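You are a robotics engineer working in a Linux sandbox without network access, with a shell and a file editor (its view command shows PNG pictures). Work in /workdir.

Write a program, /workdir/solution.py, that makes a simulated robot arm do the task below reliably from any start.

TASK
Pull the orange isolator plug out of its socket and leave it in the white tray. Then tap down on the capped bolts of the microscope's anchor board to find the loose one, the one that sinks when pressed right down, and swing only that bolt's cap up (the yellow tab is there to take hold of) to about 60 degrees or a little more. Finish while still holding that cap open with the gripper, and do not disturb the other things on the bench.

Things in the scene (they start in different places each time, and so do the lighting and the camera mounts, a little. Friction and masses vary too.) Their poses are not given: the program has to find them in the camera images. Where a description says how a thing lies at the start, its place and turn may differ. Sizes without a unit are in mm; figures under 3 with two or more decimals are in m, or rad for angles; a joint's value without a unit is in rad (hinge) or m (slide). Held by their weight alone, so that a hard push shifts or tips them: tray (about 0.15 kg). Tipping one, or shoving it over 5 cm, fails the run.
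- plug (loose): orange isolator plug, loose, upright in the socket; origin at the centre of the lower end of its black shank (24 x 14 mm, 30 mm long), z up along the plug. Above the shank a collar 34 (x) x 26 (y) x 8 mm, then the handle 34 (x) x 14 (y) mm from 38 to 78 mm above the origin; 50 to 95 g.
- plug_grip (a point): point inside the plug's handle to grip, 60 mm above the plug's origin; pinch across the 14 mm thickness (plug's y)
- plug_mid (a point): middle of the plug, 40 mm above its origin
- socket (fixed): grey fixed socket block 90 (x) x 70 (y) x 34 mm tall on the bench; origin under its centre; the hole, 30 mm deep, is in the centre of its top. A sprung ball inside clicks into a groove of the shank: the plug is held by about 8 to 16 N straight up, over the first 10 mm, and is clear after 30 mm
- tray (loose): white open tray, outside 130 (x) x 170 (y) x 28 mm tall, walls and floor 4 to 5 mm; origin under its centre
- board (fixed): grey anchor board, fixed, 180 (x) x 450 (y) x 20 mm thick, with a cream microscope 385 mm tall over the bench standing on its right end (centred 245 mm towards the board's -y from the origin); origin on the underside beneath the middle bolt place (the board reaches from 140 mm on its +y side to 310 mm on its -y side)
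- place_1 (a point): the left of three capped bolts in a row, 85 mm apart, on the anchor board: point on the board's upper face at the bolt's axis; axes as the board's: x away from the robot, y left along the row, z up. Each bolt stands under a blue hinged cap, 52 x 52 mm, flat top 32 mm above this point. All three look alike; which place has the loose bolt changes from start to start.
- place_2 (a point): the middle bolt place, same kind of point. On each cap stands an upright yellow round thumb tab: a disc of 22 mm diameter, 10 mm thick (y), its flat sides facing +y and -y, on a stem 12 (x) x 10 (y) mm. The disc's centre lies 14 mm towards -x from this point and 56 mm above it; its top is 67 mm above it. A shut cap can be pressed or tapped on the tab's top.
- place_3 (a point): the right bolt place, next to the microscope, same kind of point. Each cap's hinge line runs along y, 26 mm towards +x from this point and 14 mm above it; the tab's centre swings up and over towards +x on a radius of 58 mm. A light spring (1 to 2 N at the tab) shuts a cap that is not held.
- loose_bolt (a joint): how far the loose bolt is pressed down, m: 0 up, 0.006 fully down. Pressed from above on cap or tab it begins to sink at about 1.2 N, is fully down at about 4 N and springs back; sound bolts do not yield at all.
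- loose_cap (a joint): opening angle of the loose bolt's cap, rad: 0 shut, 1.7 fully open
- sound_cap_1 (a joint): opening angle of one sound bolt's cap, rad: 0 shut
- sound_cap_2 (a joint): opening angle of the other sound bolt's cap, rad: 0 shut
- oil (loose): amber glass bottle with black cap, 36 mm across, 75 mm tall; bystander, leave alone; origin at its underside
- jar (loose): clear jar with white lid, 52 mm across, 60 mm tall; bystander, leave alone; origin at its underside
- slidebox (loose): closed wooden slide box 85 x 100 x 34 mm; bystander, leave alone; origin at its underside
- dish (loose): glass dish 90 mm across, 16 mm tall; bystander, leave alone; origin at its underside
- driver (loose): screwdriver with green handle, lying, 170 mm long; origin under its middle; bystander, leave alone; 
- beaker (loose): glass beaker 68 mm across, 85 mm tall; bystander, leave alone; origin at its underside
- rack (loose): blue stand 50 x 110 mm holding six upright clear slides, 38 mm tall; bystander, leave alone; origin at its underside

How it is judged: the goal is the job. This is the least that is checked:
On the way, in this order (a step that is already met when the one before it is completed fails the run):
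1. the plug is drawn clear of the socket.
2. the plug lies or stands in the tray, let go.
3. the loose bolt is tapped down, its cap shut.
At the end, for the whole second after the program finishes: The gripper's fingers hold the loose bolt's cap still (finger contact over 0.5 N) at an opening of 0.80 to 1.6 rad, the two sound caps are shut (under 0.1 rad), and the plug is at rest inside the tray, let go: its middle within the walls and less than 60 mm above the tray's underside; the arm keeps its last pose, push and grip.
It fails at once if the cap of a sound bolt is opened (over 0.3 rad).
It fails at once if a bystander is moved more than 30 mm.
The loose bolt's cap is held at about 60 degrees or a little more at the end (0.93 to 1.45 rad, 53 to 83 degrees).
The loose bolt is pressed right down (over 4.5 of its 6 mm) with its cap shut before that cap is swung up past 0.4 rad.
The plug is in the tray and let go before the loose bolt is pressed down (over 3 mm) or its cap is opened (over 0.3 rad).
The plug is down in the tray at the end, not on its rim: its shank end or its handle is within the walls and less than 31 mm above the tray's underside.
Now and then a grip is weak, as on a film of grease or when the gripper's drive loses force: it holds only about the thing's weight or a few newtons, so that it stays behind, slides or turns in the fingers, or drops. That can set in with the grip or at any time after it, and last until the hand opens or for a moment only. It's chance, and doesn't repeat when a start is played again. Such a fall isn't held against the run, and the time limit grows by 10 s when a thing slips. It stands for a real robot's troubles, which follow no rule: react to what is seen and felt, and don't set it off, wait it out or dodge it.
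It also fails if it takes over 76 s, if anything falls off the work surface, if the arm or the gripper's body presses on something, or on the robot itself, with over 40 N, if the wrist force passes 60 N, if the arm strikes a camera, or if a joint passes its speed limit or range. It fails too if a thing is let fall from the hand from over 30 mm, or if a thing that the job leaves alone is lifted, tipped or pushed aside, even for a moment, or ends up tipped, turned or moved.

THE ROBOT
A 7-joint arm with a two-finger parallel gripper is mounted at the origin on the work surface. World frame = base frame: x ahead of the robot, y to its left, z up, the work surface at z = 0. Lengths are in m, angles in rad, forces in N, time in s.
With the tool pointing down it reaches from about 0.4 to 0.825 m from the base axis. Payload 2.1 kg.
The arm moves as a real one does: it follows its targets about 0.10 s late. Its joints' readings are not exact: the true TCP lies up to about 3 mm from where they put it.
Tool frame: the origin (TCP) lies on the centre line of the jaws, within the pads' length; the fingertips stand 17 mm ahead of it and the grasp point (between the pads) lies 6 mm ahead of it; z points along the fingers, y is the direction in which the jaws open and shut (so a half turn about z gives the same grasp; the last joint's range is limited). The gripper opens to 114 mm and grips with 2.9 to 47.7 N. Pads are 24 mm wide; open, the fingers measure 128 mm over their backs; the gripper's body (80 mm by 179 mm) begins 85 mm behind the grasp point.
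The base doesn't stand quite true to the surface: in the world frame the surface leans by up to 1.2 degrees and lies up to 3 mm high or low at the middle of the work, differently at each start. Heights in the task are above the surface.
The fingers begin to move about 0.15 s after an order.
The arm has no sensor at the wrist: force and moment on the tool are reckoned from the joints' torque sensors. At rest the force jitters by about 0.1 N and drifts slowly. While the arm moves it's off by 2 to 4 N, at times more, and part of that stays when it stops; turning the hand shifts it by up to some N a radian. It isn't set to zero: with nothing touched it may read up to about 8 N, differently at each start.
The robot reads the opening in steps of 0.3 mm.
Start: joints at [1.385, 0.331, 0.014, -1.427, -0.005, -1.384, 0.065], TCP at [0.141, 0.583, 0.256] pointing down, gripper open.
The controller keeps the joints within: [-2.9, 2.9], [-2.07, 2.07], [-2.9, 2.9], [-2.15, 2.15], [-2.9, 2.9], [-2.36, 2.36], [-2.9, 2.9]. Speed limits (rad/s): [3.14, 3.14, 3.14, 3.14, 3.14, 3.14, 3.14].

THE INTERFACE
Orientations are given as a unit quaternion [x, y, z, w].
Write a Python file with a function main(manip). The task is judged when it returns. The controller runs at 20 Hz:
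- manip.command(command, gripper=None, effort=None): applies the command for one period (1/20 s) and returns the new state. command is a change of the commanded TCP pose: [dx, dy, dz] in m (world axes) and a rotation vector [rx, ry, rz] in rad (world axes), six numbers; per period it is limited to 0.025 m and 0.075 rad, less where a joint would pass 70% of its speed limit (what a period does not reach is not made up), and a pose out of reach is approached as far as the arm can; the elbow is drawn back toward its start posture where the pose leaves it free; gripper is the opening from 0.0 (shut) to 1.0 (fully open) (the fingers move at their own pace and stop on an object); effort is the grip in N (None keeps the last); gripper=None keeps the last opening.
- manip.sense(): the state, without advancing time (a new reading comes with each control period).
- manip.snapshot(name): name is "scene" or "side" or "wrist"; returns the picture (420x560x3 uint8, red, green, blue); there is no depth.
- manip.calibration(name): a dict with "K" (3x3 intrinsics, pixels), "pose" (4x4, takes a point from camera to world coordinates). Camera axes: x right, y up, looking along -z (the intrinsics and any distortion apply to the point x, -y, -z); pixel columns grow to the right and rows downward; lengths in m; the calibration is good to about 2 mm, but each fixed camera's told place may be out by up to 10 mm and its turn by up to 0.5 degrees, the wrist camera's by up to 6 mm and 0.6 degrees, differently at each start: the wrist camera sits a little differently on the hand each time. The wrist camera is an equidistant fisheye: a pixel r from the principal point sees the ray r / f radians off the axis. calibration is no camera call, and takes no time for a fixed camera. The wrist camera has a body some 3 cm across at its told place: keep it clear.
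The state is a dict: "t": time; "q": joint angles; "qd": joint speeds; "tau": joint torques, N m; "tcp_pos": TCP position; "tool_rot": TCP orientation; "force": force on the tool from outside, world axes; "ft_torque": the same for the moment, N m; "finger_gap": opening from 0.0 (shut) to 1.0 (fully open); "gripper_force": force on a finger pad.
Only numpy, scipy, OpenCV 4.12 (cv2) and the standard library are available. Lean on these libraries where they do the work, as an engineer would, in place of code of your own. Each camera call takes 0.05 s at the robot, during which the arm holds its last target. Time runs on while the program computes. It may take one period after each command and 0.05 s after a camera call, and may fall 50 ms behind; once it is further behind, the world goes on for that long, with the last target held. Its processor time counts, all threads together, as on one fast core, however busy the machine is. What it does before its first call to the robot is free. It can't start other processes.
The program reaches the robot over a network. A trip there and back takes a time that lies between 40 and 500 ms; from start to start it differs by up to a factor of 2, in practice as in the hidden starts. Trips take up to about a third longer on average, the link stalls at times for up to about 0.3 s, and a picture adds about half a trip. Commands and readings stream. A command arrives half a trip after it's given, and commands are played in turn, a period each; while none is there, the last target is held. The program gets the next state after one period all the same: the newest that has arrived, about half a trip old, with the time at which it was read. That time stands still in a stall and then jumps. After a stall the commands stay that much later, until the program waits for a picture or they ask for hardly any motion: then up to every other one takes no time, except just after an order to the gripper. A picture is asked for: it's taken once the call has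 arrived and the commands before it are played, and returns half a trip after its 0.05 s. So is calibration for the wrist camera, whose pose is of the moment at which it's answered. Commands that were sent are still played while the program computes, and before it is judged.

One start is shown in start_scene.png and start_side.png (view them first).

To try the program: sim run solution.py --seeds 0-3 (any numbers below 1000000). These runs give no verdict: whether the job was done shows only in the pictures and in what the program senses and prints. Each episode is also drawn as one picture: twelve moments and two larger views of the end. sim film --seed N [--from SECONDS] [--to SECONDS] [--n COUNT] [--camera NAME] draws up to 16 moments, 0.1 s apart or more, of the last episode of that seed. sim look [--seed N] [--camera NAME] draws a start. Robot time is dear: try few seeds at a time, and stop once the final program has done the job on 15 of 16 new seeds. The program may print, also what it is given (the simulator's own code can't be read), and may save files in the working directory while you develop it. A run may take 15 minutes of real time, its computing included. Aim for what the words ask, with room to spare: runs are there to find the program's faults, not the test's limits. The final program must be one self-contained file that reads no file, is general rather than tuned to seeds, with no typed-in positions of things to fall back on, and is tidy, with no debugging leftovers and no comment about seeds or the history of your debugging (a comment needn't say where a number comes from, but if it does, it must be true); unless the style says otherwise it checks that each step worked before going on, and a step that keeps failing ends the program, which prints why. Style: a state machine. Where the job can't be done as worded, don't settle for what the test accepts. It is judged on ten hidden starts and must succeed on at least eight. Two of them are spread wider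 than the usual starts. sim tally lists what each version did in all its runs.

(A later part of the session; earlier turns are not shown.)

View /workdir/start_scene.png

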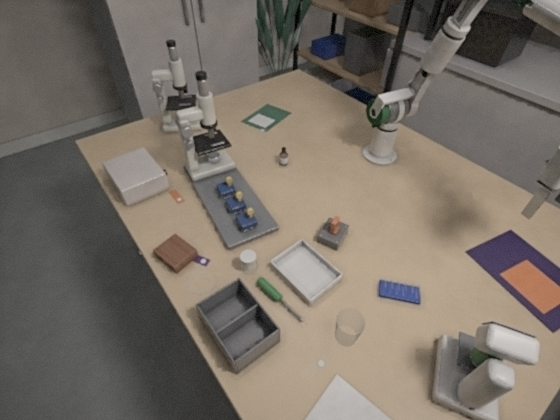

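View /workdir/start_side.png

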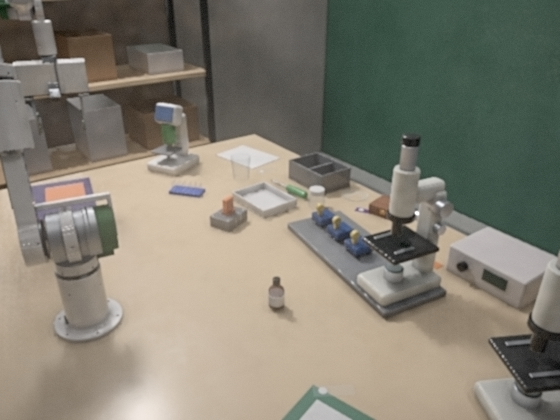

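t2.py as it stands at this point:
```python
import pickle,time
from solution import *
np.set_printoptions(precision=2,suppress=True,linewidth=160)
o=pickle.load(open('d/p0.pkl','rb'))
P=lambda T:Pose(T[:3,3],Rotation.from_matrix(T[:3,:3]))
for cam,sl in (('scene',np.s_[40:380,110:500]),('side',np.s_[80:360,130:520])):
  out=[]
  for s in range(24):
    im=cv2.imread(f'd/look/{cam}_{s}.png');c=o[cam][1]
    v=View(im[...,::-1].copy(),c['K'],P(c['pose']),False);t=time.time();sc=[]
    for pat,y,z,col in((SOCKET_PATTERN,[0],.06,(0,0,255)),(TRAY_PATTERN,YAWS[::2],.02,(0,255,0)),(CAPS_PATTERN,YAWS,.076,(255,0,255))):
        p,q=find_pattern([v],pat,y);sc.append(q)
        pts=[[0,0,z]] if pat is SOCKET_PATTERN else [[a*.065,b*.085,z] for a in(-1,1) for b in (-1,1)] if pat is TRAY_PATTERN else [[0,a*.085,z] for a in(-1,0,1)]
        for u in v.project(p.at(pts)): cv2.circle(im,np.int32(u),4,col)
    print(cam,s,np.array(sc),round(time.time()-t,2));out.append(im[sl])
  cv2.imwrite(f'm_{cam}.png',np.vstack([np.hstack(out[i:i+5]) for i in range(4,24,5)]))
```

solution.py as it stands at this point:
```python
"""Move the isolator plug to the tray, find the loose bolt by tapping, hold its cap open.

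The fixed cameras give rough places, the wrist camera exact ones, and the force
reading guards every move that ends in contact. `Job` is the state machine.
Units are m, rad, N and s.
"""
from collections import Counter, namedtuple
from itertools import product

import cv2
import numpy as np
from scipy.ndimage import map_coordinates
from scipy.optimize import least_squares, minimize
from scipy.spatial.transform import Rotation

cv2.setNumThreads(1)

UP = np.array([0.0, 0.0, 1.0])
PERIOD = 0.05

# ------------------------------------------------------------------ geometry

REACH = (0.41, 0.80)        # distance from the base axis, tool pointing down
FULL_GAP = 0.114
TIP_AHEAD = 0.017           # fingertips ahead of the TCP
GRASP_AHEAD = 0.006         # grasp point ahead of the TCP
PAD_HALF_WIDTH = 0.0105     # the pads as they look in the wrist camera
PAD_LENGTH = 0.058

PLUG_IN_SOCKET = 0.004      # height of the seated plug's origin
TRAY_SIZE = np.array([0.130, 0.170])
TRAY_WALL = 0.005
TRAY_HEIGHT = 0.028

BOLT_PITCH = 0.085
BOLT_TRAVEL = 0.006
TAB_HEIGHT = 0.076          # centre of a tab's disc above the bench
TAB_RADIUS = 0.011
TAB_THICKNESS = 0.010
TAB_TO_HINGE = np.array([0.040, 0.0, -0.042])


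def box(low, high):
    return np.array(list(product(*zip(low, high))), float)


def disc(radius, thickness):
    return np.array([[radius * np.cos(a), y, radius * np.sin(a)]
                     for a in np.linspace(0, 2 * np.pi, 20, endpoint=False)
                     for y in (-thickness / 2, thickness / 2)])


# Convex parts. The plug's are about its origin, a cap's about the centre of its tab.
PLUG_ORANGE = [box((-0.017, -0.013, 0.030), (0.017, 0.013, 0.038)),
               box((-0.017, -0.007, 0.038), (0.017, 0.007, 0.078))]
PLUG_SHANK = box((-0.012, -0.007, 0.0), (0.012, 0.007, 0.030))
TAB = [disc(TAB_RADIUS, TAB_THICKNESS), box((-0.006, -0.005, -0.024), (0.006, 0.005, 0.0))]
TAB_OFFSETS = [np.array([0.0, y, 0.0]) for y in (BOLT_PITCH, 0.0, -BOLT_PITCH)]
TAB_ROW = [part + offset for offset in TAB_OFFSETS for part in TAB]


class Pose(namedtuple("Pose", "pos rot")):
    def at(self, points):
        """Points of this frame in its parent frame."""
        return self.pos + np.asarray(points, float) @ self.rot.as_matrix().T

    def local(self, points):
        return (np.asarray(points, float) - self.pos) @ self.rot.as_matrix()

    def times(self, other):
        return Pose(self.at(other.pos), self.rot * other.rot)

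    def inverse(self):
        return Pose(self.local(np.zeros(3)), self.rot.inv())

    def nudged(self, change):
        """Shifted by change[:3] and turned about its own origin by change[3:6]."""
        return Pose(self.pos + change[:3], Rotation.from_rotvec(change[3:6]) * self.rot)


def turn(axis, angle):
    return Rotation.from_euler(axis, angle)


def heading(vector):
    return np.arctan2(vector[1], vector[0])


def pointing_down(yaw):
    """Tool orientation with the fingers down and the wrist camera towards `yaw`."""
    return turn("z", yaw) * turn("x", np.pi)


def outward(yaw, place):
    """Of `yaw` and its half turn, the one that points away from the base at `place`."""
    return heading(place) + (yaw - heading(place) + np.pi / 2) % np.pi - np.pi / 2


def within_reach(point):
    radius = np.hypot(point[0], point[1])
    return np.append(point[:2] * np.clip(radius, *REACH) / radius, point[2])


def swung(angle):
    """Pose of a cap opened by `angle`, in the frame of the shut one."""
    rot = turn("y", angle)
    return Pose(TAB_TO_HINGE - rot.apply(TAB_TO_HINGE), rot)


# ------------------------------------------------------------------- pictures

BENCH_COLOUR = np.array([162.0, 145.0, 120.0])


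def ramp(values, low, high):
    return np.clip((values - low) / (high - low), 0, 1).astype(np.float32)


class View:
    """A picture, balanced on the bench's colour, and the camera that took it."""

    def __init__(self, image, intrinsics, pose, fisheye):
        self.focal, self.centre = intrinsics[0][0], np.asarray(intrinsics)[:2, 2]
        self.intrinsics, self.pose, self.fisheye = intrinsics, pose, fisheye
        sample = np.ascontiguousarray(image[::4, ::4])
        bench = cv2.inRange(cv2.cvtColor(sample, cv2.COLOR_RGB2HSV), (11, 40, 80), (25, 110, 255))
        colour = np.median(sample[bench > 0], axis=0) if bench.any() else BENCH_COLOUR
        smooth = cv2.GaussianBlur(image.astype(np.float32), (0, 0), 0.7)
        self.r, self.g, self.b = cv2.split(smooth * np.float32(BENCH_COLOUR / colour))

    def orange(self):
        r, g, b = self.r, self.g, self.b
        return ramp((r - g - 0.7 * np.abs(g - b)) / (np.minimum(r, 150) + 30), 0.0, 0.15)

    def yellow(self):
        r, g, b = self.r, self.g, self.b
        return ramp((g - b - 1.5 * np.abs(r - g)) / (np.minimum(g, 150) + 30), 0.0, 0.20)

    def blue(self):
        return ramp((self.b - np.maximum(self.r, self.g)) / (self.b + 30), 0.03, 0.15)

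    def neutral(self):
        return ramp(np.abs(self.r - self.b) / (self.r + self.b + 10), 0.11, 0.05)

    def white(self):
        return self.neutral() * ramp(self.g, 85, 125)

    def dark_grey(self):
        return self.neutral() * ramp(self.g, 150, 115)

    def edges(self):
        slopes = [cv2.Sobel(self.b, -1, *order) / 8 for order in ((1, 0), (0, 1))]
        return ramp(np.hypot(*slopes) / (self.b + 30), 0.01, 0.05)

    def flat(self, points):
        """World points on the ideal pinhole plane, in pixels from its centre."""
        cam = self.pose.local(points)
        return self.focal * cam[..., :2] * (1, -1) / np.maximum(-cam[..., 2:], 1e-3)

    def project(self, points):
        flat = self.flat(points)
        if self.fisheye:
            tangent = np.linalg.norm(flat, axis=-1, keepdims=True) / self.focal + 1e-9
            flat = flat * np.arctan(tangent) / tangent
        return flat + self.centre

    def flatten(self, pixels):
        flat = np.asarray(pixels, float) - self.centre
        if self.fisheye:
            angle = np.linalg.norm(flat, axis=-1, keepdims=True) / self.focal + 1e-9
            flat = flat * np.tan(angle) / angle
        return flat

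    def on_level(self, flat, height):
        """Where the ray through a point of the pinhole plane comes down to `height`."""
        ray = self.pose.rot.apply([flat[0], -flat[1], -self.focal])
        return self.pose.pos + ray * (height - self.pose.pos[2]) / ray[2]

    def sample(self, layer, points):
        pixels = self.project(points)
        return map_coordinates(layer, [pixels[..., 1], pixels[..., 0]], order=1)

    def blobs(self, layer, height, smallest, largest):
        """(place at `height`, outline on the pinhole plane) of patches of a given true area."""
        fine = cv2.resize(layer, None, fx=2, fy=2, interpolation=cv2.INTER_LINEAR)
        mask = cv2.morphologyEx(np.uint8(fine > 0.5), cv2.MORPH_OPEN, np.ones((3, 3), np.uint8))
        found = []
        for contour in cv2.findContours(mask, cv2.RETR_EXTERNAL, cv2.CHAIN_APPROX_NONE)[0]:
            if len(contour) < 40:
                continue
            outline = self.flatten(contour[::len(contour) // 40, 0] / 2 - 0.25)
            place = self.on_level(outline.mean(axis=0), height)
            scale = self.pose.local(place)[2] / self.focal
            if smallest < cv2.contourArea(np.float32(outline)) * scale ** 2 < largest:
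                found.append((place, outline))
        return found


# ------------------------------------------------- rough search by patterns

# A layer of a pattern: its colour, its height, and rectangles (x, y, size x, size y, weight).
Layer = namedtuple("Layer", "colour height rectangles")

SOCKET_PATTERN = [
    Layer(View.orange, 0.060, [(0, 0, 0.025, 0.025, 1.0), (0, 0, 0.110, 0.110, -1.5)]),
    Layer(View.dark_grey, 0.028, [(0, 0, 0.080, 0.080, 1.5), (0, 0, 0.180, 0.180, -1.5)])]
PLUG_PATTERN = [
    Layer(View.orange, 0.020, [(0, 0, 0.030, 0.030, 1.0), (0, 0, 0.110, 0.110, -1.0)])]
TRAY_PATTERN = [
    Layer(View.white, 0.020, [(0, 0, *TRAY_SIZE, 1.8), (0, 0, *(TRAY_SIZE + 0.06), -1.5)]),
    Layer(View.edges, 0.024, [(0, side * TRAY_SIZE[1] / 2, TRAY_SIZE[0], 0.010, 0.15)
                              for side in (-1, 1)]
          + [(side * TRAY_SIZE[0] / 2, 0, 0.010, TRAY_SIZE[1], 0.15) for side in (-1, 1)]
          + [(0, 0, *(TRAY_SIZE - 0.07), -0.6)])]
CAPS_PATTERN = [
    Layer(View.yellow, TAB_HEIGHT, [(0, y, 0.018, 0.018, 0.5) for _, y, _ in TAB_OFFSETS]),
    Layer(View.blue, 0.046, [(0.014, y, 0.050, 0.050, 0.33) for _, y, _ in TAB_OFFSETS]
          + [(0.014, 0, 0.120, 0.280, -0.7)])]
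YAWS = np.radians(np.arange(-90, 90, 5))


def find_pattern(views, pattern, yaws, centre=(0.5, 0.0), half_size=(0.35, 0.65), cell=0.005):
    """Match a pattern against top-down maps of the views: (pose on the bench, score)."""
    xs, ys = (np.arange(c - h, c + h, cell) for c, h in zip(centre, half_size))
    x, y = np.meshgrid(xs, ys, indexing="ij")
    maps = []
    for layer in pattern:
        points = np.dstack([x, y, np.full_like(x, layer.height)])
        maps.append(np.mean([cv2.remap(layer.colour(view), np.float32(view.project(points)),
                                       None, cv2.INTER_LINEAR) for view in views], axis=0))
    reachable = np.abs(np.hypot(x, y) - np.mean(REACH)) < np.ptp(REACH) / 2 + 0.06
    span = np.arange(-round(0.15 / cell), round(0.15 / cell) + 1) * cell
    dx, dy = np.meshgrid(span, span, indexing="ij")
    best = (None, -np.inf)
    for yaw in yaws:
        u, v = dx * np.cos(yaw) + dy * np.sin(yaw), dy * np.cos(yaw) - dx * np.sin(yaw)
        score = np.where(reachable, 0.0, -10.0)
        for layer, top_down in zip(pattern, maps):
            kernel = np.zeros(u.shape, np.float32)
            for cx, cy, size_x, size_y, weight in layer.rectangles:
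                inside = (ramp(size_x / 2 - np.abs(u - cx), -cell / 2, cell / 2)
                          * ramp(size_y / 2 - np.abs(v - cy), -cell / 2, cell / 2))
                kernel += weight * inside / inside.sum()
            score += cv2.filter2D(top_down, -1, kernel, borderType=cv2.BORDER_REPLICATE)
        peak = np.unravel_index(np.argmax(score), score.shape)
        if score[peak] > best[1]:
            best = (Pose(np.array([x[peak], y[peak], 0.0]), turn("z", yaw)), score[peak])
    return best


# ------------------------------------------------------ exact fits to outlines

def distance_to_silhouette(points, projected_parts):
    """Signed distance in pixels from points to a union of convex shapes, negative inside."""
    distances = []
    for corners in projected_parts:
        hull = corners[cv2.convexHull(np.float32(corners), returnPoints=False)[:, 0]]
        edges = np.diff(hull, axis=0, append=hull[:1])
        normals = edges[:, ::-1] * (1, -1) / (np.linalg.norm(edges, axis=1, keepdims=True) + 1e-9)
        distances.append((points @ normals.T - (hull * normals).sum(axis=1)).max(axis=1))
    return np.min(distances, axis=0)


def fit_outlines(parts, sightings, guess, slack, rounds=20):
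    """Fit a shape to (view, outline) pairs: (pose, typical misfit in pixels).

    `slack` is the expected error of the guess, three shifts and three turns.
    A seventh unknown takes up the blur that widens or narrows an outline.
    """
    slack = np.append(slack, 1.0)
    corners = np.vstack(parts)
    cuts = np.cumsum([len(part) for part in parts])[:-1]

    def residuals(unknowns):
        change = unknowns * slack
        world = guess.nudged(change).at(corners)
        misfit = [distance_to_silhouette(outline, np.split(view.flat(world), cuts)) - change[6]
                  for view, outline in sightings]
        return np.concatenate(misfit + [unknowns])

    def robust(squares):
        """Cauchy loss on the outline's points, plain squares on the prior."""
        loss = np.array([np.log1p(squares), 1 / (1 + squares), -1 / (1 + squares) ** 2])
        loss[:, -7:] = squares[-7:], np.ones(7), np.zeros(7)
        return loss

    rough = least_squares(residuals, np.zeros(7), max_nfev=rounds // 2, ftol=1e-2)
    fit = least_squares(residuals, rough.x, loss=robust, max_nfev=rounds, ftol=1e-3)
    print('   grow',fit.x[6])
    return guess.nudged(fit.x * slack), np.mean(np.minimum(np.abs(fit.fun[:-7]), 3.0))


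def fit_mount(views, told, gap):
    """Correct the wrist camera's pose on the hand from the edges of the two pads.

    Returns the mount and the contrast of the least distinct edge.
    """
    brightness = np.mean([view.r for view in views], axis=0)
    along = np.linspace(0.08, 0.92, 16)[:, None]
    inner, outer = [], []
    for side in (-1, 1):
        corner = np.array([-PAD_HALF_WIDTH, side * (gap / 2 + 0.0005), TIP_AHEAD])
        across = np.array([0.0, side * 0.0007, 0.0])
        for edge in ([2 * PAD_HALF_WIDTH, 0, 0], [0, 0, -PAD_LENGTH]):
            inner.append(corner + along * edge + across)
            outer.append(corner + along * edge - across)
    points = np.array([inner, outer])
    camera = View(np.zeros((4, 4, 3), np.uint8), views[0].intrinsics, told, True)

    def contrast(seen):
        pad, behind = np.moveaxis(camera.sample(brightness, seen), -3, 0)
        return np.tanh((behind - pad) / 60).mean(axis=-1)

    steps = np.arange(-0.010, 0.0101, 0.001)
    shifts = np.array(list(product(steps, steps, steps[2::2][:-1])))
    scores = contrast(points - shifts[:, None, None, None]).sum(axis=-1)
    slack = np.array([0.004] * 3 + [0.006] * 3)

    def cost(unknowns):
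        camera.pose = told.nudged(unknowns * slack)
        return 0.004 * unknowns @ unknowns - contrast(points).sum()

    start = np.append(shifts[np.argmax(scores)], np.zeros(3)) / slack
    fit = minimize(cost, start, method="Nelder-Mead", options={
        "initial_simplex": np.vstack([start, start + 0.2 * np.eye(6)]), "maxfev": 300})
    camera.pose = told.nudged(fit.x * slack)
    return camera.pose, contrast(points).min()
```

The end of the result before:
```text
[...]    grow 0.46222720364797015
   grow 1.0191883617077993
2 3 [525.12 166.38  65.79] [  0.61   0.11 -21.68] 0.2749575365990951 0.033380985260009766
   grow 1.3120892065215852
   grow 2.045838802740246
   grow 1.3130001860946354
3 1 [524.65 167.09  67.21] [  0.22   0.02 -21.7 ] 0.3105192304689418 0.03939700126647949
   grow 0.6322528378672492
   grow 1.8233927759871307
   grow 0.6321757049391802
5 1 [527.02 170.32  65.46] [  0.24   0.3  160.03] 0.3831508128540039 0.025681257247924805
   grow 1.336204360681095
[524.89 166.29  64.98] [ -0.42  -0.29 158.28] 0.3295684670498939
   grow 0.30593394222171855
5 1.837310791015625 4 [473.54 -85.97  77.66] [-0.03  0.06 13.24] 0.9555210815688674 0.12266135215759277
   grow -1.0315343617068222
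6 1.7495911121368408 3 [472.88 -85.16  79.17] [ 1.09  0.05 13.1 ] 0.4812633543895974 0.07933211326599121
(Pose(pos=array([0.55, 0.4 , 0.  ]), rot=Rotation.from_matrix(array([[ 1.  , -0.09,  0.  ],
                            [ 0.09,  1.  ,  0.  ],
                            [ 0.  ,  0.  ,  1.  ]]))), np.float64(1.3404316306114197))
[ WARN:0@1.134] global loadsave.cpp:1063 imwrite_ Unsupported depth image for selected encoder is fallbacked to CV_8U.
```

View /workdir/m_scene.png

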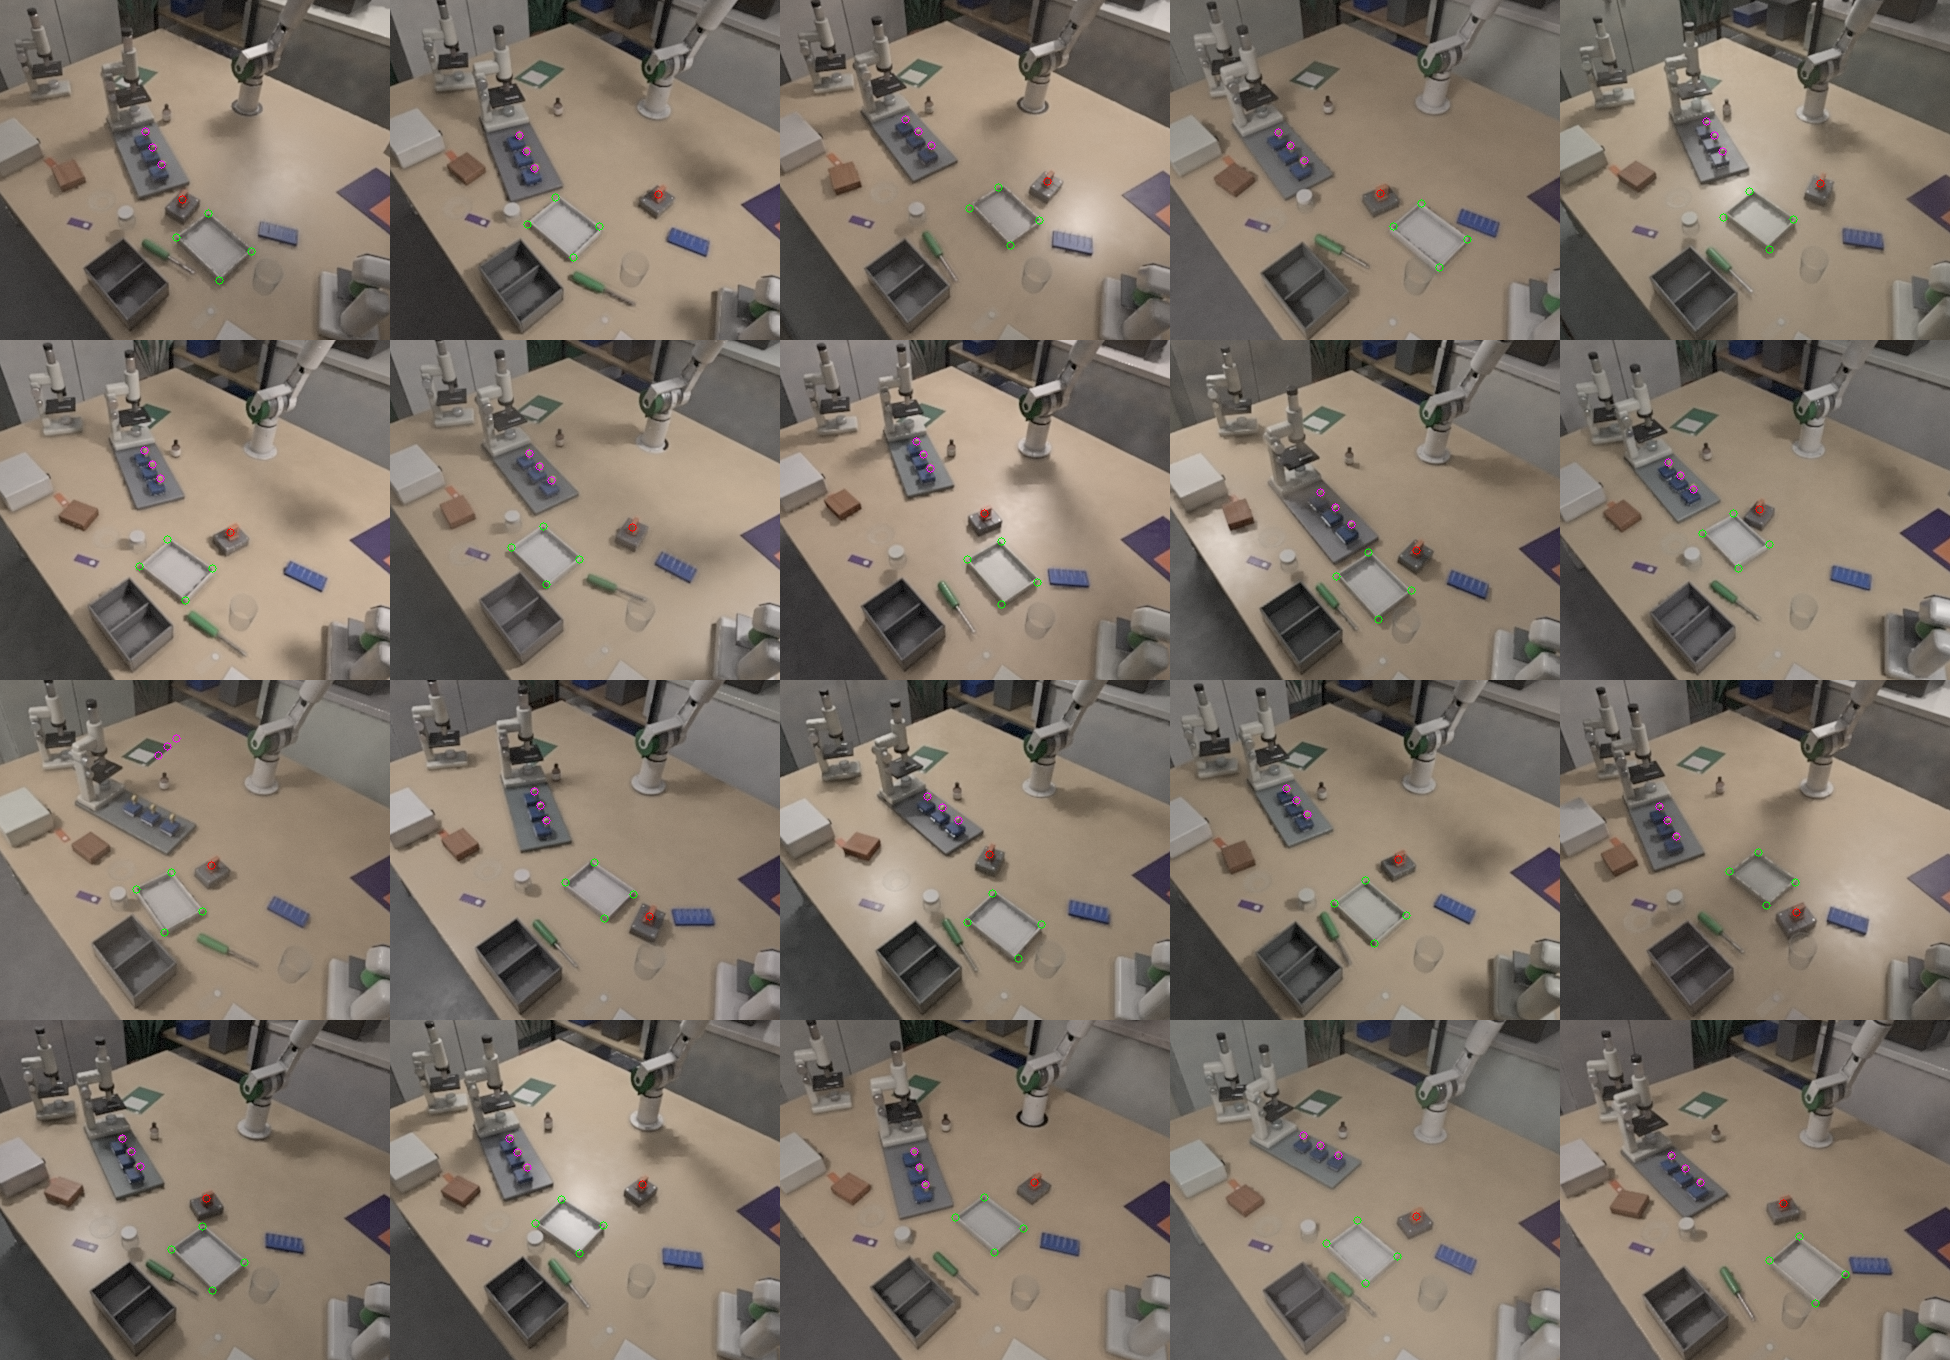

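```bash
cd /workdir; python3 - <<'E'
s=open('solution.py').read()
s=s.replace("    print('   grow',fit.x[6])\n","")
s=s.replace('''centre=(0.5, 0.0), half_size=(0.35, 0.65), cell=0.005):
    """Match a pattern against top-down maps of the views: (pose on the bench, score)."""
    xs, ys = (np.arange(c - h, c + h, cell) for c, h in zip(centre, half_size))
''','''centre=(0.5, 0.0), half_size=(0.3, 0.6)):
    """Match a pattern against top-down maps of the views: (pose on the bench, score)."""
    cell, margin = 0.005, 30
    xs, ys = (np.arange(c - h - margin * cell, c + h + margin * cell, cell)
              for c, h in zip(centre, half_size))
''')
s=s.replace('''    reachable = np.abs(np.hypot(x, y) - np.mean(REACH)) < np.ptp(REACH) / 2 + 0.06
    span = np.arange(-round(0.15 / cell), round(0.15 / cell) + 1) * cell
''','''    x, y = x[margin:-margin, margin:-margin], y[margin:-margin, margin:-margin]
    reachable = np.abs(np.hypot(x, y) - np.mean(REACH)) < np.ptp(REACH) / 2 + 0.06
    span = np.arange(-margin, margin + 1) * cell
''')
s=s.replace("score += cv2.filter2D(top_down, -1, kernel, borderType=cv2.BORDER_REPLICATE)","score += cv2.matchTemplate(top_down, kernel, cv2.TM_CCORR)")
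s=s.replace('''    Layer(View.yellow, TAB_HEIGHT, [(0, y, 0.018, 0.018, 0.5) for _, y, _ in TAB_OFFSETS]),''','''    Layer(View.yellow, TAB_HEIGHT, [(0, y, 0.018, 0.018, 0.5) for _, y, _ in TAB_OFFSETS]
          + [(0, 0, 0.070, 0.250, -1.5)]),''')
s+='''

# ------------------------------------------------------------- task's things

# Ways the plug can rest: its tilt, and the height of its orange part's middle over the support.
ORANGE_MIDDLE = np.array([0.0, 0.0, 0.054])
SEATED = [(turn("x", 0.0), 0.054, 3)]
FALLEN = [(turn("x", np.pi), 0.024, 3), (turn("x", np.pi / 2), 0.011, 6),
          (turn("y", np.pi / 2), 0.017, 6)]


def sight_plug(view, near, radius):
    """Outline of the plug-sized orange patch nearest to a place, as (place, outline)."""
    patches = view.blobs(view.orange(), near[2], 4e-4, 35e-4)
    patches = [patch for patch in patches if np.linalg.norm(patch[0] - near) < radius]
    return min(patches, key=lambda patch: np.linalg.norm(patch[0] - near), default=None)


def fit_plug(sightings, seated):
    """The plug's pose from its outlines, trying each way it may rest: (pose, misfit)."""
    view, outline = sightings[-1]
    slack = [0.02, 0.02, 0.004, 0.012, 0.012, 1.0] if seated else [0.02] * 3 + [0.15, 0.15, 1.0]
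    fits = []
    for tilt, height, headings in SEATED if seated else SEATED + FALLEN:
        middle = view.on_level(outline.mean(axis=0), height + PLUG_IN_SOCKET)
        for yaw in np.arange(headings) * np.pi / 3:
            guess = Pose(middle, turn("z", yaw) * tilt)
            pose, misfit = fit_outlines([part - ORANGE_MIDDLE for part in PLUG_ORANGE],
                                        sightings, guess, slack, rounds=10)
            pose = Pose(pose.at(-ORANGE_MIDDLE), pose.rot)
            shank = pose.at(0.6 * PLUG_SHANK + 0.4 * PLUG_SHANK.mean(axis=0))
            pale_shank = 0.0 if seated else np.mean(view.sample(view.g, shank) > 75)
            fits.append((misfit + 0.4 * pale_shank, pose, misfit))
    return min(fits, key=lambda fit: fit[0])[1:]


def fit_tabs(view, guess):
    """Pose of the middle tab, with the board's axes; None unless all three tabs fit."""
    patches = view.blobs(view.yellow(), guess.pos[2], 0.8e-4, 10e-4)
    outlines = []
    for tab in guess.at(TAB_OFFSETS):
        near = [patch for patch in patches if np.linalg.norm(patch[0] - tab) < 0.03]
        if not near:
            return None
        outlines.append(min(near, key=lambda patch: np.linalg.norm(patch[0] - tab))[1])
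    pose, misfit = fit_outlines(TAB_ROW, [(view, np.vstack(outlines))], guess,
                                [0.02, 0.02, 0.006, 0.004, 0.002, 0.2])
    return pose if misfit < 1.5 else None


def cap_angle(view, tab):
    """Opening of the cap whose shut tab has pose `tab`, from where its blue top is seen."""
    blue = view.blue()
    sides = (-0.023, -0.020, -0.017, 0.017, 0.020, 0.023)
    on_top = [[x, y, -0.024] for x in (-0.010, -0.008, -0.006, 0.010, 0.030) for y in sides]
    beyond = [[x, y, -0.024] for x in (-0.014, -0.016, -0.018) for y in sides]
    angles = np.radians(np.arange(0, 96))
    scores = []
    for angle in angles:
        cap = tab.times(swung(angle))
        scores.append(view.sample(blue, cap.at(on_top)).mean()
                      - view.sample(blue, cap.at(beyond)).mean())
    return angles[np.argmax(scores)], max(scores)


# ----------------------------------------------------------------------- arm

class Arm:
    """Smooth moves, guarded moves, the gripper and the cameras."""

    def __init__(self, manip):
        self.manip = manip
        self.state = manip.sense()
        self.target = self.pose
        self.calibrations = {name: manip.calibration(name) for name in ("scene", "side", "wrist")}
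        self.mount = self.pose.inverse().times(self.told_pose("wrist"))

    @property
    def pose(self):
        return Pose(np.array(self.state["tcp_pos"]), Rotation.from_quat(self.state["tool_rot"]))

    @property
    def gap(self):
        return self.state["finger_gap"] * FULL_GAP

    def told_pose(self, name):
        matrix = np.asarray(self.calibrations[name]["pose"])
        return Pose(matrix[:3, 3], Rotation.from_matrix(matrix[:3, :3]))

    def look(self, name="wrist"):
        image = self.manip.snapshot(name)
        self.state = self.manip.sense()
        wrist = name == "wrist"
        pose = self.pose.times(self.mount) if wrist else self.told_pose(name)
        return View(image, self.calibrations[name]["K"], pose, fisheye=wrist)

    def step(self, change=np.zeros(6), **gripper):
        self.state = self.manip.command(change, **gripper)
        self.target = self.target.nudged(change)

    def wait(self, seconds):
        """Hold the target; returns the mean upward force on the tool."""
        forces = []
        for _ in range(round(seconds / PERIOD)):
            self.step()
            forces.append(self.state["force"][2])
        return np.mean(forces)

    def settle(self):
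        """Wait until the arm has come to rest."""
        self.wait(0.2)
        trail = []
        for _ in range(30):
            time = self.state["t"]
            self.step()
            if self.state["t"] > time:
                trail.append(self.pose.pos)
            if len(trail) >= 4 and np.ptp(trail[-4:], axis=0).max() < 0.0004:
                break

    def follow(self, path, seconds, stop=None):
        """Ease along path(0..1) -> Pose. False if `stop` ended it early."""
        count = max(4, int(np.ceil(seconds / PERIOD)))
        for share in (1 - np.cos(np.pi * np.arange(1, count + 1) / count)) / 2:
            pos, rot = path(share)
            self.step(np.append(pos - self.target.pos, (rot * self.target.rot.inv()).as_rotvec()))
            if stop and stop():
                return False
        return True

    def move(self, pos, rot=None, speed=0.3, stop=None):
        """Move in a straight line with the given peak speed."""
        start = self.target
        spin = np.zeros(3) if rot is None else (rot * start.rot.inv()).as_rotvec()
        change = np.append(pos - start.pos, spin)
        length = np.linalg.norm(change[:3])
        seconds = max(np.pi / 2 * length / speed, np.pi / 2 * np.linalg.norm(spin) / 1.2,
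                      np.pi * np.sqrt(length / 2 / 1.0))
        return self.follow(lambda share: start.nudged(share * change), seconds, stop)

    def rise_to(self, height, **options):
        return self.move(np.append(self.target.pos[:2], max(height, self.target.pos[2])), **options)

    def go(self, pos, rot=None, **options):
        """Move through free space and come to rest; the target is then re-read from the joints."""
        self.move(pos, rot, **options)
        self.settle()
        if np.linalg.norm(self.pose.pos - self.target.pos) > 0.002:
            self.wait(0.3)
            self.target = self.pose

    def pushed(self, force):
        """A test for the upward force having grown by more than `force` from now."""
        zero = self.state["force"][2]
        return lambda: self.state["force"][2] - zero > force

    def press(self, lowest, speed, force):
        """Lower the tool until it meets `force`: rows of (height, force), or None at `lowest`."""
        zero = self.wait(0.15)
        record = []
        patience = 8
        while patience:
            drop = np.clip(self.target.pos[2] - lowest, 0, speed * PERIOD)
            patience -= drop < 1e-6
            self.step(np.array([0, 0, -drop, 0, 0, 0]))
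            record.append((self.pose.pos[2], self.state["force"][2] - zero))
            if record[-1][1] > force:
                return np.array(record)
        return None

    def order_fingers(self, gap, effort=None):
        self.step(gripper=gap / FULL_GAP, effort=effort)

    def set_fingers(self, gap, effort=None):
        """Order an opening and wait until the fingers have stopped."""
        self.order_fingers(gap, effort)
        started = self.state["t"]
        trail = []
        while self.state["t"] < started + 2.0:
            time = self.state["t"]
            self.step()
            if self.state["t"] > max(time, started + 0.45):
                trail.append(self.gap)
            if len(trail) >= 4 and np.ptp(trail[-4:]) < 0.0004:
                break


# ----------------------------------------------------------------------- job

OVERVIEW_HEIGHT = 0.25
CARRY_CLEARANCE = 0.095     # under the carried plug; the tallest bystander is 85 mm
TRAVEL_HEIGHT = 0.16
PLUG_EFFORT = 40.0
TAP_FORCE = 8.0
TAP_SPEED = 0.008
TAB_EFFORT = 12.0           # light, so that the round tab can turn between the pads
HOLD_EFFORT = 30.0
OPEN_ANGLE = np.radians(68)
GOOD_ANGLES = np.radians([59, 78])
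MAX_VISITS = 5


class Job:
    """Each state is a method that does one step, checks it and returns the next state."""

    def __init__(self, manip):
        self.arm = Arm(manip)
        self.trouble = None

    def run(self):
        visits = Counter()
        state = self.survey
        while state:
            visits[state] += 1
            if visits[state] > MAX_VISITS:
                print(f"giving up at {state.__name__}: {self.trouble}")
                return
            state = state()

    def report(self, text):
        print(f"{self.arm.state['t']:5.1f} s  {text}")

    def retry(self, state, trouble):
        self.trouble = trouble
        self.report(trouble)
        return state

    # -- finding things

    def survey(self):
        """Rough places of plug, tray and caps from the fixed cameras."""
        arm = self.arm
        views = [arm.look("scene"), arm.look("side")]
        self.pad_views = [arm.look()]
        socket, socket_score = find_pattern(views, SOCKET_PATTERN, [0.0])
        self.tray, tray_score = find_pattern(views, TRAY_PATTERN, YAWS[::3])
        caps, caps_score = find_pattern(views, CAPS_PATTERN, YAWS)
        self.report(f"scores {socket_score:.2f} {tray_score:.2f} {caps_score:.2f}")
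        if min(socket_score, tray_score, caps_score) < 0.3:
            return self.retry(self.survey, "plug, tray or caps not seen by the fixed cameras")
        self.plug_near = socket.pos + 0.06 * UP
        self.tabs = Pose(caps.pos + TAB_HEIGHT * UP, caps.rot)
        self.seated = True
        return self.overview

    def look_from_above(self, place):
        """A wrist picture from high up, with `place` in its middle."""
        self.arm.rise_to(TRAVEL_HEIGHT)
        yaw = heading(place)
        eye = np.append(place[:2], OVERVIEW_HEIGHT) - turn("z", yaw).apply([0.02, 0, 0])
        self.arm.go(within_reach(eye), pointing_down(yaw), speed=0.4)
        return self.arm.look()

    def overview(self):
        """Calibrate the wrist camera, then find tray and plug with it."""
        arm = self.arm
        view = self.look_from_above((self.plug_near + self.tray.pos) / 2)
        self.pad_views.append(view)
        mount, contrast = fit_mount(self.pad_views, arm.mount, arm.gap)
        if contrast < 0.12:
            return self.retry(self.survey, "the finger pads are not distinct in the wrist camera")
        self.report(f"mount {np.round((mount.pos - arm.mount.pos) * 1e3, 1)} {contrast:.2f}")
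        arm.mount = mount
        view.pose = arm.pose.times(mount)
        self.tray, score = find_pattern([view], TRAY_PATTERN, YAWS, self.tray.pos, (0.05, 0.05))
        patch = sight_plug(view, self.plug_near, 0.06)
        if score < 0.5 or patch is None:
            return self.retry(self.survey, "tray or plug is not where the fixed cameras saw it")
        self.sightings = [(view, patch[1])]
        self.plug, misfit = fit_plug(self.sightings, self.seated)
        self.report(f"tray {np.round(self.tray.pos, 3)} {score:.2f} plug {np.round(self.plug.pos, 4)} {misfit:.2f}")
        return self.inspect_plug

    def search_plug(self):
        """Find the plug again after it was lost."""
        arm = self.arm
        arm.order_fingers(FULL_GAP)
        view = self.look_from_above(self.plug_near)
        patch = sight_plug(view, self.plug_near, 0.25)
        if patch is None:
            found, _ = find_pattern([arm.look("scene"), arm.look("side")], PLUG_PATTERN, [0.0],
                                    self.plug_near, (0.3, 0.3))
            self.plug_near = found.pos + 0.03 * UP
            return self.retry(self.search_plug, "the plug is not in sight")
        self.sightings = [(view, patch[1])]
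        self.seated = self.seated and np.linalg.norm(patch[0][:2] - self.plug.pos[:2]) < 0.015
        self.plug, _ = fit_plug(self.sightings, self.seated)
        return self.inspect_plug

    # -- the plug

    def plug_grasp(self):
        """Tool pose and finger opening for the plug as it now rests."""
        across, thickness, axis = self.plug.rot.as_matrix().T
        if abs(axis[2]) > 0.8:
            point, jaws = self.plug.at([0, 0, 0.060 if axis[2] > 0 else 0.015]), thickness
        else:
            point, jaws = self.plug.at(ORANGE_MIDDLE), np.cross(axis, UP)
            point[2] = max(point[2], self.plug_lowest() + TIP_AHEAD - GRASP_AHEAD + 0.004)
        jaws = jaws / np.linalg.norm(jaws)
        width = 0.034 * abs(jaws @ across) + 0.014 * abs(jaws @ thickness)
        yaw = outward(heading(jaws) + np.pi / 2, point)
        return Pose(point + GRASP_AHEAD * UP, pointing_down(yaw)), width + 0.024

    def plug_lowest(self):
        return self.plug.at(np.vstack(PLUG_ORANGE + [PLUG_SHANK]))[:, 2].min()

    def plug_in_tray(self):
        """The whole plug is inside the walls, or nearly so with its low end on the floor."""
        ends = self.tray.local(self.plug.at([[0, 0, 0], [0, 0, 0.040], [0, 0, 0.078]]))
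        room = (TRAY_SIZE / 2 - TRAY_WALL - np.abs(ends[:, :2])).min(axis=1)
        low_end = 0 if ends[0, 2] < ends[2, 2] else 2
        return room[1] > 0.012 and room[low_end] > 0.0 and ends[low_end, 2] < TRAY_HEIGHT

    def inspect_plug(self):
        """A close picture, fitted together with the one from above."""
        arm = self.arm
        grasp, _ = self.plug_grasp()
        eye = grasp.at([-0.015, 0, 0])
        eye[2] = max(eye[2] + 0.055, 0.12)
        arm.go(within_reach(eye), grasp.rot)
        view = arm.look()
        patch = sight_plug(view, self.plug.at(ORANGE_MIDDLE), 0.04)
        if patch is None:
            return self.retry(self.search_plug, "the plug is not in the close picture")
        self.plug, misfit = fit_plug(self.sightings + [(view, patch[1])], self.seated)
        self.plug_near = self.plug.at(ORANGE_MIDDLE)
        self.report(f"plug {np.round(self.plug.pos, 4)} {np.round(self.plug.rot.as_euler('xyz', degrees=True))} {misfit:.2f}")
        if misfit > 1.8:
            self.seated = False
            return self.retry(self.search_plug, "the orange patch does not fit the plug's shape")
        return self.find_tabs if self.plug_in_tray() else self.grip_plug

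    def grip_plug(self):
        arm = self.arm
        grasp, opening = self.plug_grasp()
        arm.order_fingers(opening)
        arm.go(grasp.pos + 0.04 * UP, grasp.rot)
        if not arm.move(grasp.pos, grasp.rot, speed=0.06, stop=arm.pushed(12.0)):
            return self.retry(self.search_plug, "the fingers met something above the plug")
        arm.set_fingers(0.0, PLUG_EFFORT)
        if not 0.010 < arm.gap < 0.042:
            arm.set_fingers(opening)
            return self.retry(self.search_plug, "the fingers missed the plug")
        self.opening = opening
        self.hang = grasp.pos[2] - self.plug_lowest()
        self.held_middle = grasp.local(self.plug.at([0, 0, 0.040]))
        return self.pull_plug

    def plug_lost(self):
        return self.arm.gap < 0.008

    def pull_plug(self):
        arm = self.arm
        if not (arm.move(arm.target.pos + 0.035 * UP, speed=0.06, stop=self.plug_lost)
                and arm.rise_to(CARRY_CLEARANCE + self.hang, speed=0.2, stop=self.plug_lost)):
            return self.retry(self.search_plug, "the plug slipped out while being lifted")
        return self.carry_plug

    def carry_plug(self):
        arm = self.arm
        above = self.tray.pos - arm.target.rot.apply(self.held_middle)
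        above[2] = arm.target.pos[2]
        carried = (arm.move(above, speed=0.25, stop=self.plug_lost)
                   and arm.move(np.append(above[:2], self.hang + 0.035), speed=0.15,
                                stop=self.plug_lost))
        self.plug_near = np.append(arm.pose.pos[:2], 0.03)
        if not carried:
            return self.retry(self.search_plug, "the plug slipped out on the way")
        return self.set_plug_down

    def set_plug_down(self):
        arm = self.arm
        self.seated = False
        arm.order_fingers(0.0, 15.0)
        arm.settle()
        touched = arm.press(self.hang - 0.012, 0.02, 5.0)
        self.report(f"touch {None if touched is None else touched[-1] - [self.hang, 0]}")
        if touched is not None:
            arm.move(np.append(arm.target.pos[:2], touched[-1, 0]))
        arm.set_fingers(self.opening)
        arm.rise_to(0.13, speed=0.15)
        return self.check_tray

    def check_tray(self):
        arm = self.arm
        arm.order_fingers(FULL_GAP)
        arm.go(within_reach(arm.target.at([-0.02, 0, -0.02])))
        view = arm.look()
        patch = sight_plug(view, self.tray.pos + 0.04 * UP, 0.12)
        if patch is not None:
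            self.plug, misfit = fit_plug([(view, patch[1])], seated=False)
            self.report(f"plug {np.round(self.tray.local(self.plug.pos), 4)} {np.round(self.plug.rot.as_euler('xyz', degrees=True))} {misfit:.2f}")
            if misfit < 1.8 and self.plug_in_tray():
                return self.find_tabs
        return self.retry(self.search_plug, "the plug is not seen to be down in the tray")

    # -- the bolts

    def tab(self, index):
        return Pose(self.tabs.at(TAB_OFFSETS[index]), self.tabs.rot)

    def hand_on_board(self):
        """Jaws along the row of caps, wrist camera on the hinges' side."""
        return pointing_down(heading(self.tabs.rot.apply([1, 0, 0])))

    def find_tabs(self):
        """Look at the row from its left, well away from the microscope, then from close by."""
        arm = self.arm
        arm.order_fingers(FULL_GAP)
        arm.rise_to(TRAVEL_HEIGHT)
        arm.go(within_reach(self.tabs.at([-0.03, 0.03, 0.10])), self.hand_on_board(), speed=0.4)
        view = arm.look()
        caps, score = find_pattern([view], CAPS_PATTERN, YAWS, self.tabs.pos, (0.1, 0.1))
        tabs = fit_tabs(view, Pose(caps.pos + TAB_HEIGHT * UP, caps.rot))
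        if tabs:
            self.tabs = tabs
            self.report(f"tabs {np.round(tabs.pos, 4)} {score:.2f}")
            arm.go(self.tabs.at([-0.02, 0, 0.05]), self.hand_on_board())
            tabs = fit_tabs(arm.look(), self.tabs)
        if not tabs:
            return self.retry(self.find_tabs, "the three yellow tabs are not made out")
        self.tabs = tabs
        self.report(f"tabs {np.round(tabs.pos, 4)} {np.round(tabs.rot.as_euler('xyz', degrees=True), 1)}")
        return self.tap_bolts

    def tap(self, index):
        """Press a tab with the shut fingertips: the record of heights and forces."""
        arm = self.arm
        touch = self.tab(index).pos + (TAB_RADIUS + TIP_AHEAD) * UP
        arm.move(touch + 0.014 * UP, self.hand_on_board(), speed=0.2)
        arm.go(touch + 0.006 * UP)
        record = arm.press(touch[2] - BOLT_TRAVEL - 0.012, TAP_SPEED, TAP_FORCE)
        arm.move(touch + 0.014 * UP)
        return record

    def tap_bolts(self):
        """The loose bolt is the one whose tab stops 6 mm below the line of the other two."""
        self.arm.set_fingers(0.0, 20.0)
        records = [self.tap(index) for index in range(3)]
        if any(record is None for record in records):
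            return self.retry(self.find_tabs, "a tap met nothing")
        stops = np.array([np.interp(TAP_FORCE, record[-2:, 1], record[-2:, 0])
                          for record in records])
        misfits = []
        for rest in stops + BOLT_TRAVEL * np.eye(3):
            bend, lean = rest @ (1, -2, 1), rest @ (1, 0, -1)
            misfits.append((bend / 0.0012) ** 2 + (lean / 0.0022) ** 2)
        best, runner_up = np.sort(misfits)[:2]
        self.report(f"stops {np.round(stops * 1e3 - self.tabs.pos[2] * 1e3 - 28, 1)} {np.round(misfits, 1)}")
        if best > 12 or runner_up < best + 4:
            return self.retry(self.find_tabs, "the taps do not single out one bolt")
        self.loose = int(np.argmin(misfits))
        self.report(f"the loose bolt is at place {self.loose + 1}")
        return self.grip_tab

    # -- the cap

    def on_arc(self, angle):
        """Tool pose that holds the loose bolt's tab at an opening; the hand stays upright."""
        return Pose(self.tab(self.loose).at(swung(angle).pos) + GRASP_AHEAD * UP,
                    self.hand_on_board())

    def tab_lost(self):
        return self.arm.gap < 0.6 * TAB_THICKNESS

    def grip_tab(self):
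        arm = self.arm
        grasp = self.on_arc(0.0)
        arm.order_fingers(0.034)
        arm.rise_to(grasp.pos[2] + 0.033)
        arm.go(grasp.pos + 0.033 * UP, grasp.rot, speed=0.2)
        if not arm.move(grasp.pos, grasp.rot, speed=0.06, stop=arm.pushed(10.0)):
            return self.retry(self.find_tabs, "the fingers met something above the tab")
        arm.set_fingers(0.0, TAB_EFFORT)
        if abs(arm.gap - TAB_THICKNESS) > 0.004:
            arm.set_fingers(0.034)
            return self.retry(self.find_tabs, "the fingers missed the tab")
        return self.swing_cap

    def swing_cap(self):
        arm = self.arm
        if not arm.follow(lambda share: self.on_arc(share * OPEN_ANGLE), 2.5, self.tab_lost):
            return self.retry(self.grip_tab, "the tab slipped out")
        arm.order_fingers(0.0, HOLD_EFFORT)
        arm.settle()
        return self.check_cap

    def check_cap(self):
        arm = self.arm
        angle, score = cap_angle(arm.look(), self.tab(self.loose))
        self.report(f"cap {np.degrees(angle):.0f} {score:.2f} {arm.gap:.4f} {arm.state['gripper_force']:.1f}")
        if self.tab_lost():
            return self.retry(self.grip_tab, "the tab slipped out")
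        self.report(f"holding the cap open at {np.degrees(angle):.0f} degrees")
        return None


def main(manip):
    Job(manip).run()
'''
open('solution.py','w').write(s)
E
cat > dbg_tail.py <<'E'

import pickle as _pk
class _Rec:
    def __init__(s,m): s.m=m; s.log=[]; s.pics=[]; s.job=None
    def command(s,c,**k):
        st=s.m.command(c,**k); s.log.append((s.job.arm.target.pos+c[:3],st,k)); return st
    def sense(s): return s.m.sense()
    def calibration(s,n): return s.m.calibration(n)
    def snapshot(s,n):
        im=s.m.snapshot(n); s.pics.append((n,im,s.m.sense())); return im
def main(manip):
    r=_Rec(manip); j=Job(r); r.job=j
    try: j.run()
    finally:
        tag=abs(int(j.arm.calibrations['scene']['pose'][0][3]*1e7))%100000
        print('tag',tag)
        f=lambda p:(p.pos,p.rot.as_quat())
        _pk.dump(dict(log=r.log,pics=r.pics,cal=j.arm.calibrations,mount=f(j.arm.mount),tabs=f(j.tabs),tray=f(j.tray),loose=getattr(j,'loose',None)),open(f'd/run_{tag}.pkl','wb'))
E
python3 t2.py | awk '{print}' | head -24 | tr '\n' ';'; cat solution.py dbg_tail.py > dbg.py; sim run dbg.py --seeds 0
```

```text
scene 0 [1.12 1.39 1.12] 0.08;scene 1 [1.19 1.29 1.3 ] 0.07;scene 2 [1.22 1.41 0.96] 0.07;scene 3 [1.09 1.34 0.78] 0.07;scene 4 [0.95 1.32 0.58] 0.07;scene 5 [1.1  1.37 0.97] 0.07;scene 6 [0.8  1.24 0.76] 0.07;scene 7 [1.13 1.29 1.09] 0.07;scene 8 [0.93 1.06 0.43] 0.07;scene 9 [1.09 1.35 0.78] 0.08;scene 10 [0.88 1.33 1.12] 0.07;scene 11 [0.99 1.27 1.15] 0.07;scene 12 [1.19 1.33 0.93] 0.07;scene 13 [1.06 1.37 1.01] 0.07;scene 14 [1.03 1.39 0.68] 0.07;scene 15 [1.23 1.36 1.36] 0.07;scene 16 [1.12 1.35 1.07] 0.07;scene 17 [1.13 1.31 0.93] 0.07;scene 18 [1.14 1.19 0.99] 0.07;scene 19 [1.09 1.35 0.57] 0.07;scene 20 [1.07 1.31 0.77] 0.08;scene 21 [1.04 1.33 0.88] 0.08;scene 22 [0.94 1.34 0.73] 0.08;scene 23 [0.97 1.29 0.9 ] 0.08;seed 0: ran (47.93 s, 0.53 s of it while the program computed)
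  peaks (forces smoothed over 0.04 s; joint_speed as a share of its limit): {'wrist_N': 21.75, 'joint_speed': 0.39}
  printed:
      0.7 s  scores 1.06 1.17 1.16
      4.5 s  mount [ 4.1 -3.4  1.4] 0.33
      4.5 s  tray [0.545 0.4   0.   ] 1.32 plug [0.5254 0.1661 0.0048] 0.29
      7.0 s  plug [0.5253 0.1671 0.0058] [ -1.  -0. 158.] 0.46
     16.4 s  touch [0.00771469 7.22587992]
     19.1 s  plug [-0.0009  0.0008  0.0053] [  2.   0. -22.] 0.27
     22.9 s  tabs [ 0.4725 -0.0863  0.0799] 1.63
     24.9 s  tabs [ 0.4729 -0.0866  0.0794] [ 0.8 -0.1 13.1]
     39.1 s  stops [-7.7 -2.4 -3.4] [  0.6 233.7  21.9]
     39.1 s  the loose bolt is at place 1
     46.6 s  cap 53 0.50 0.0101 30.0
     46.6 s  holding the cap open at 53 degrees
    tag 11399
seed 0 drawn, picture: /workdir/pics/film_3_0.png
1 run
```

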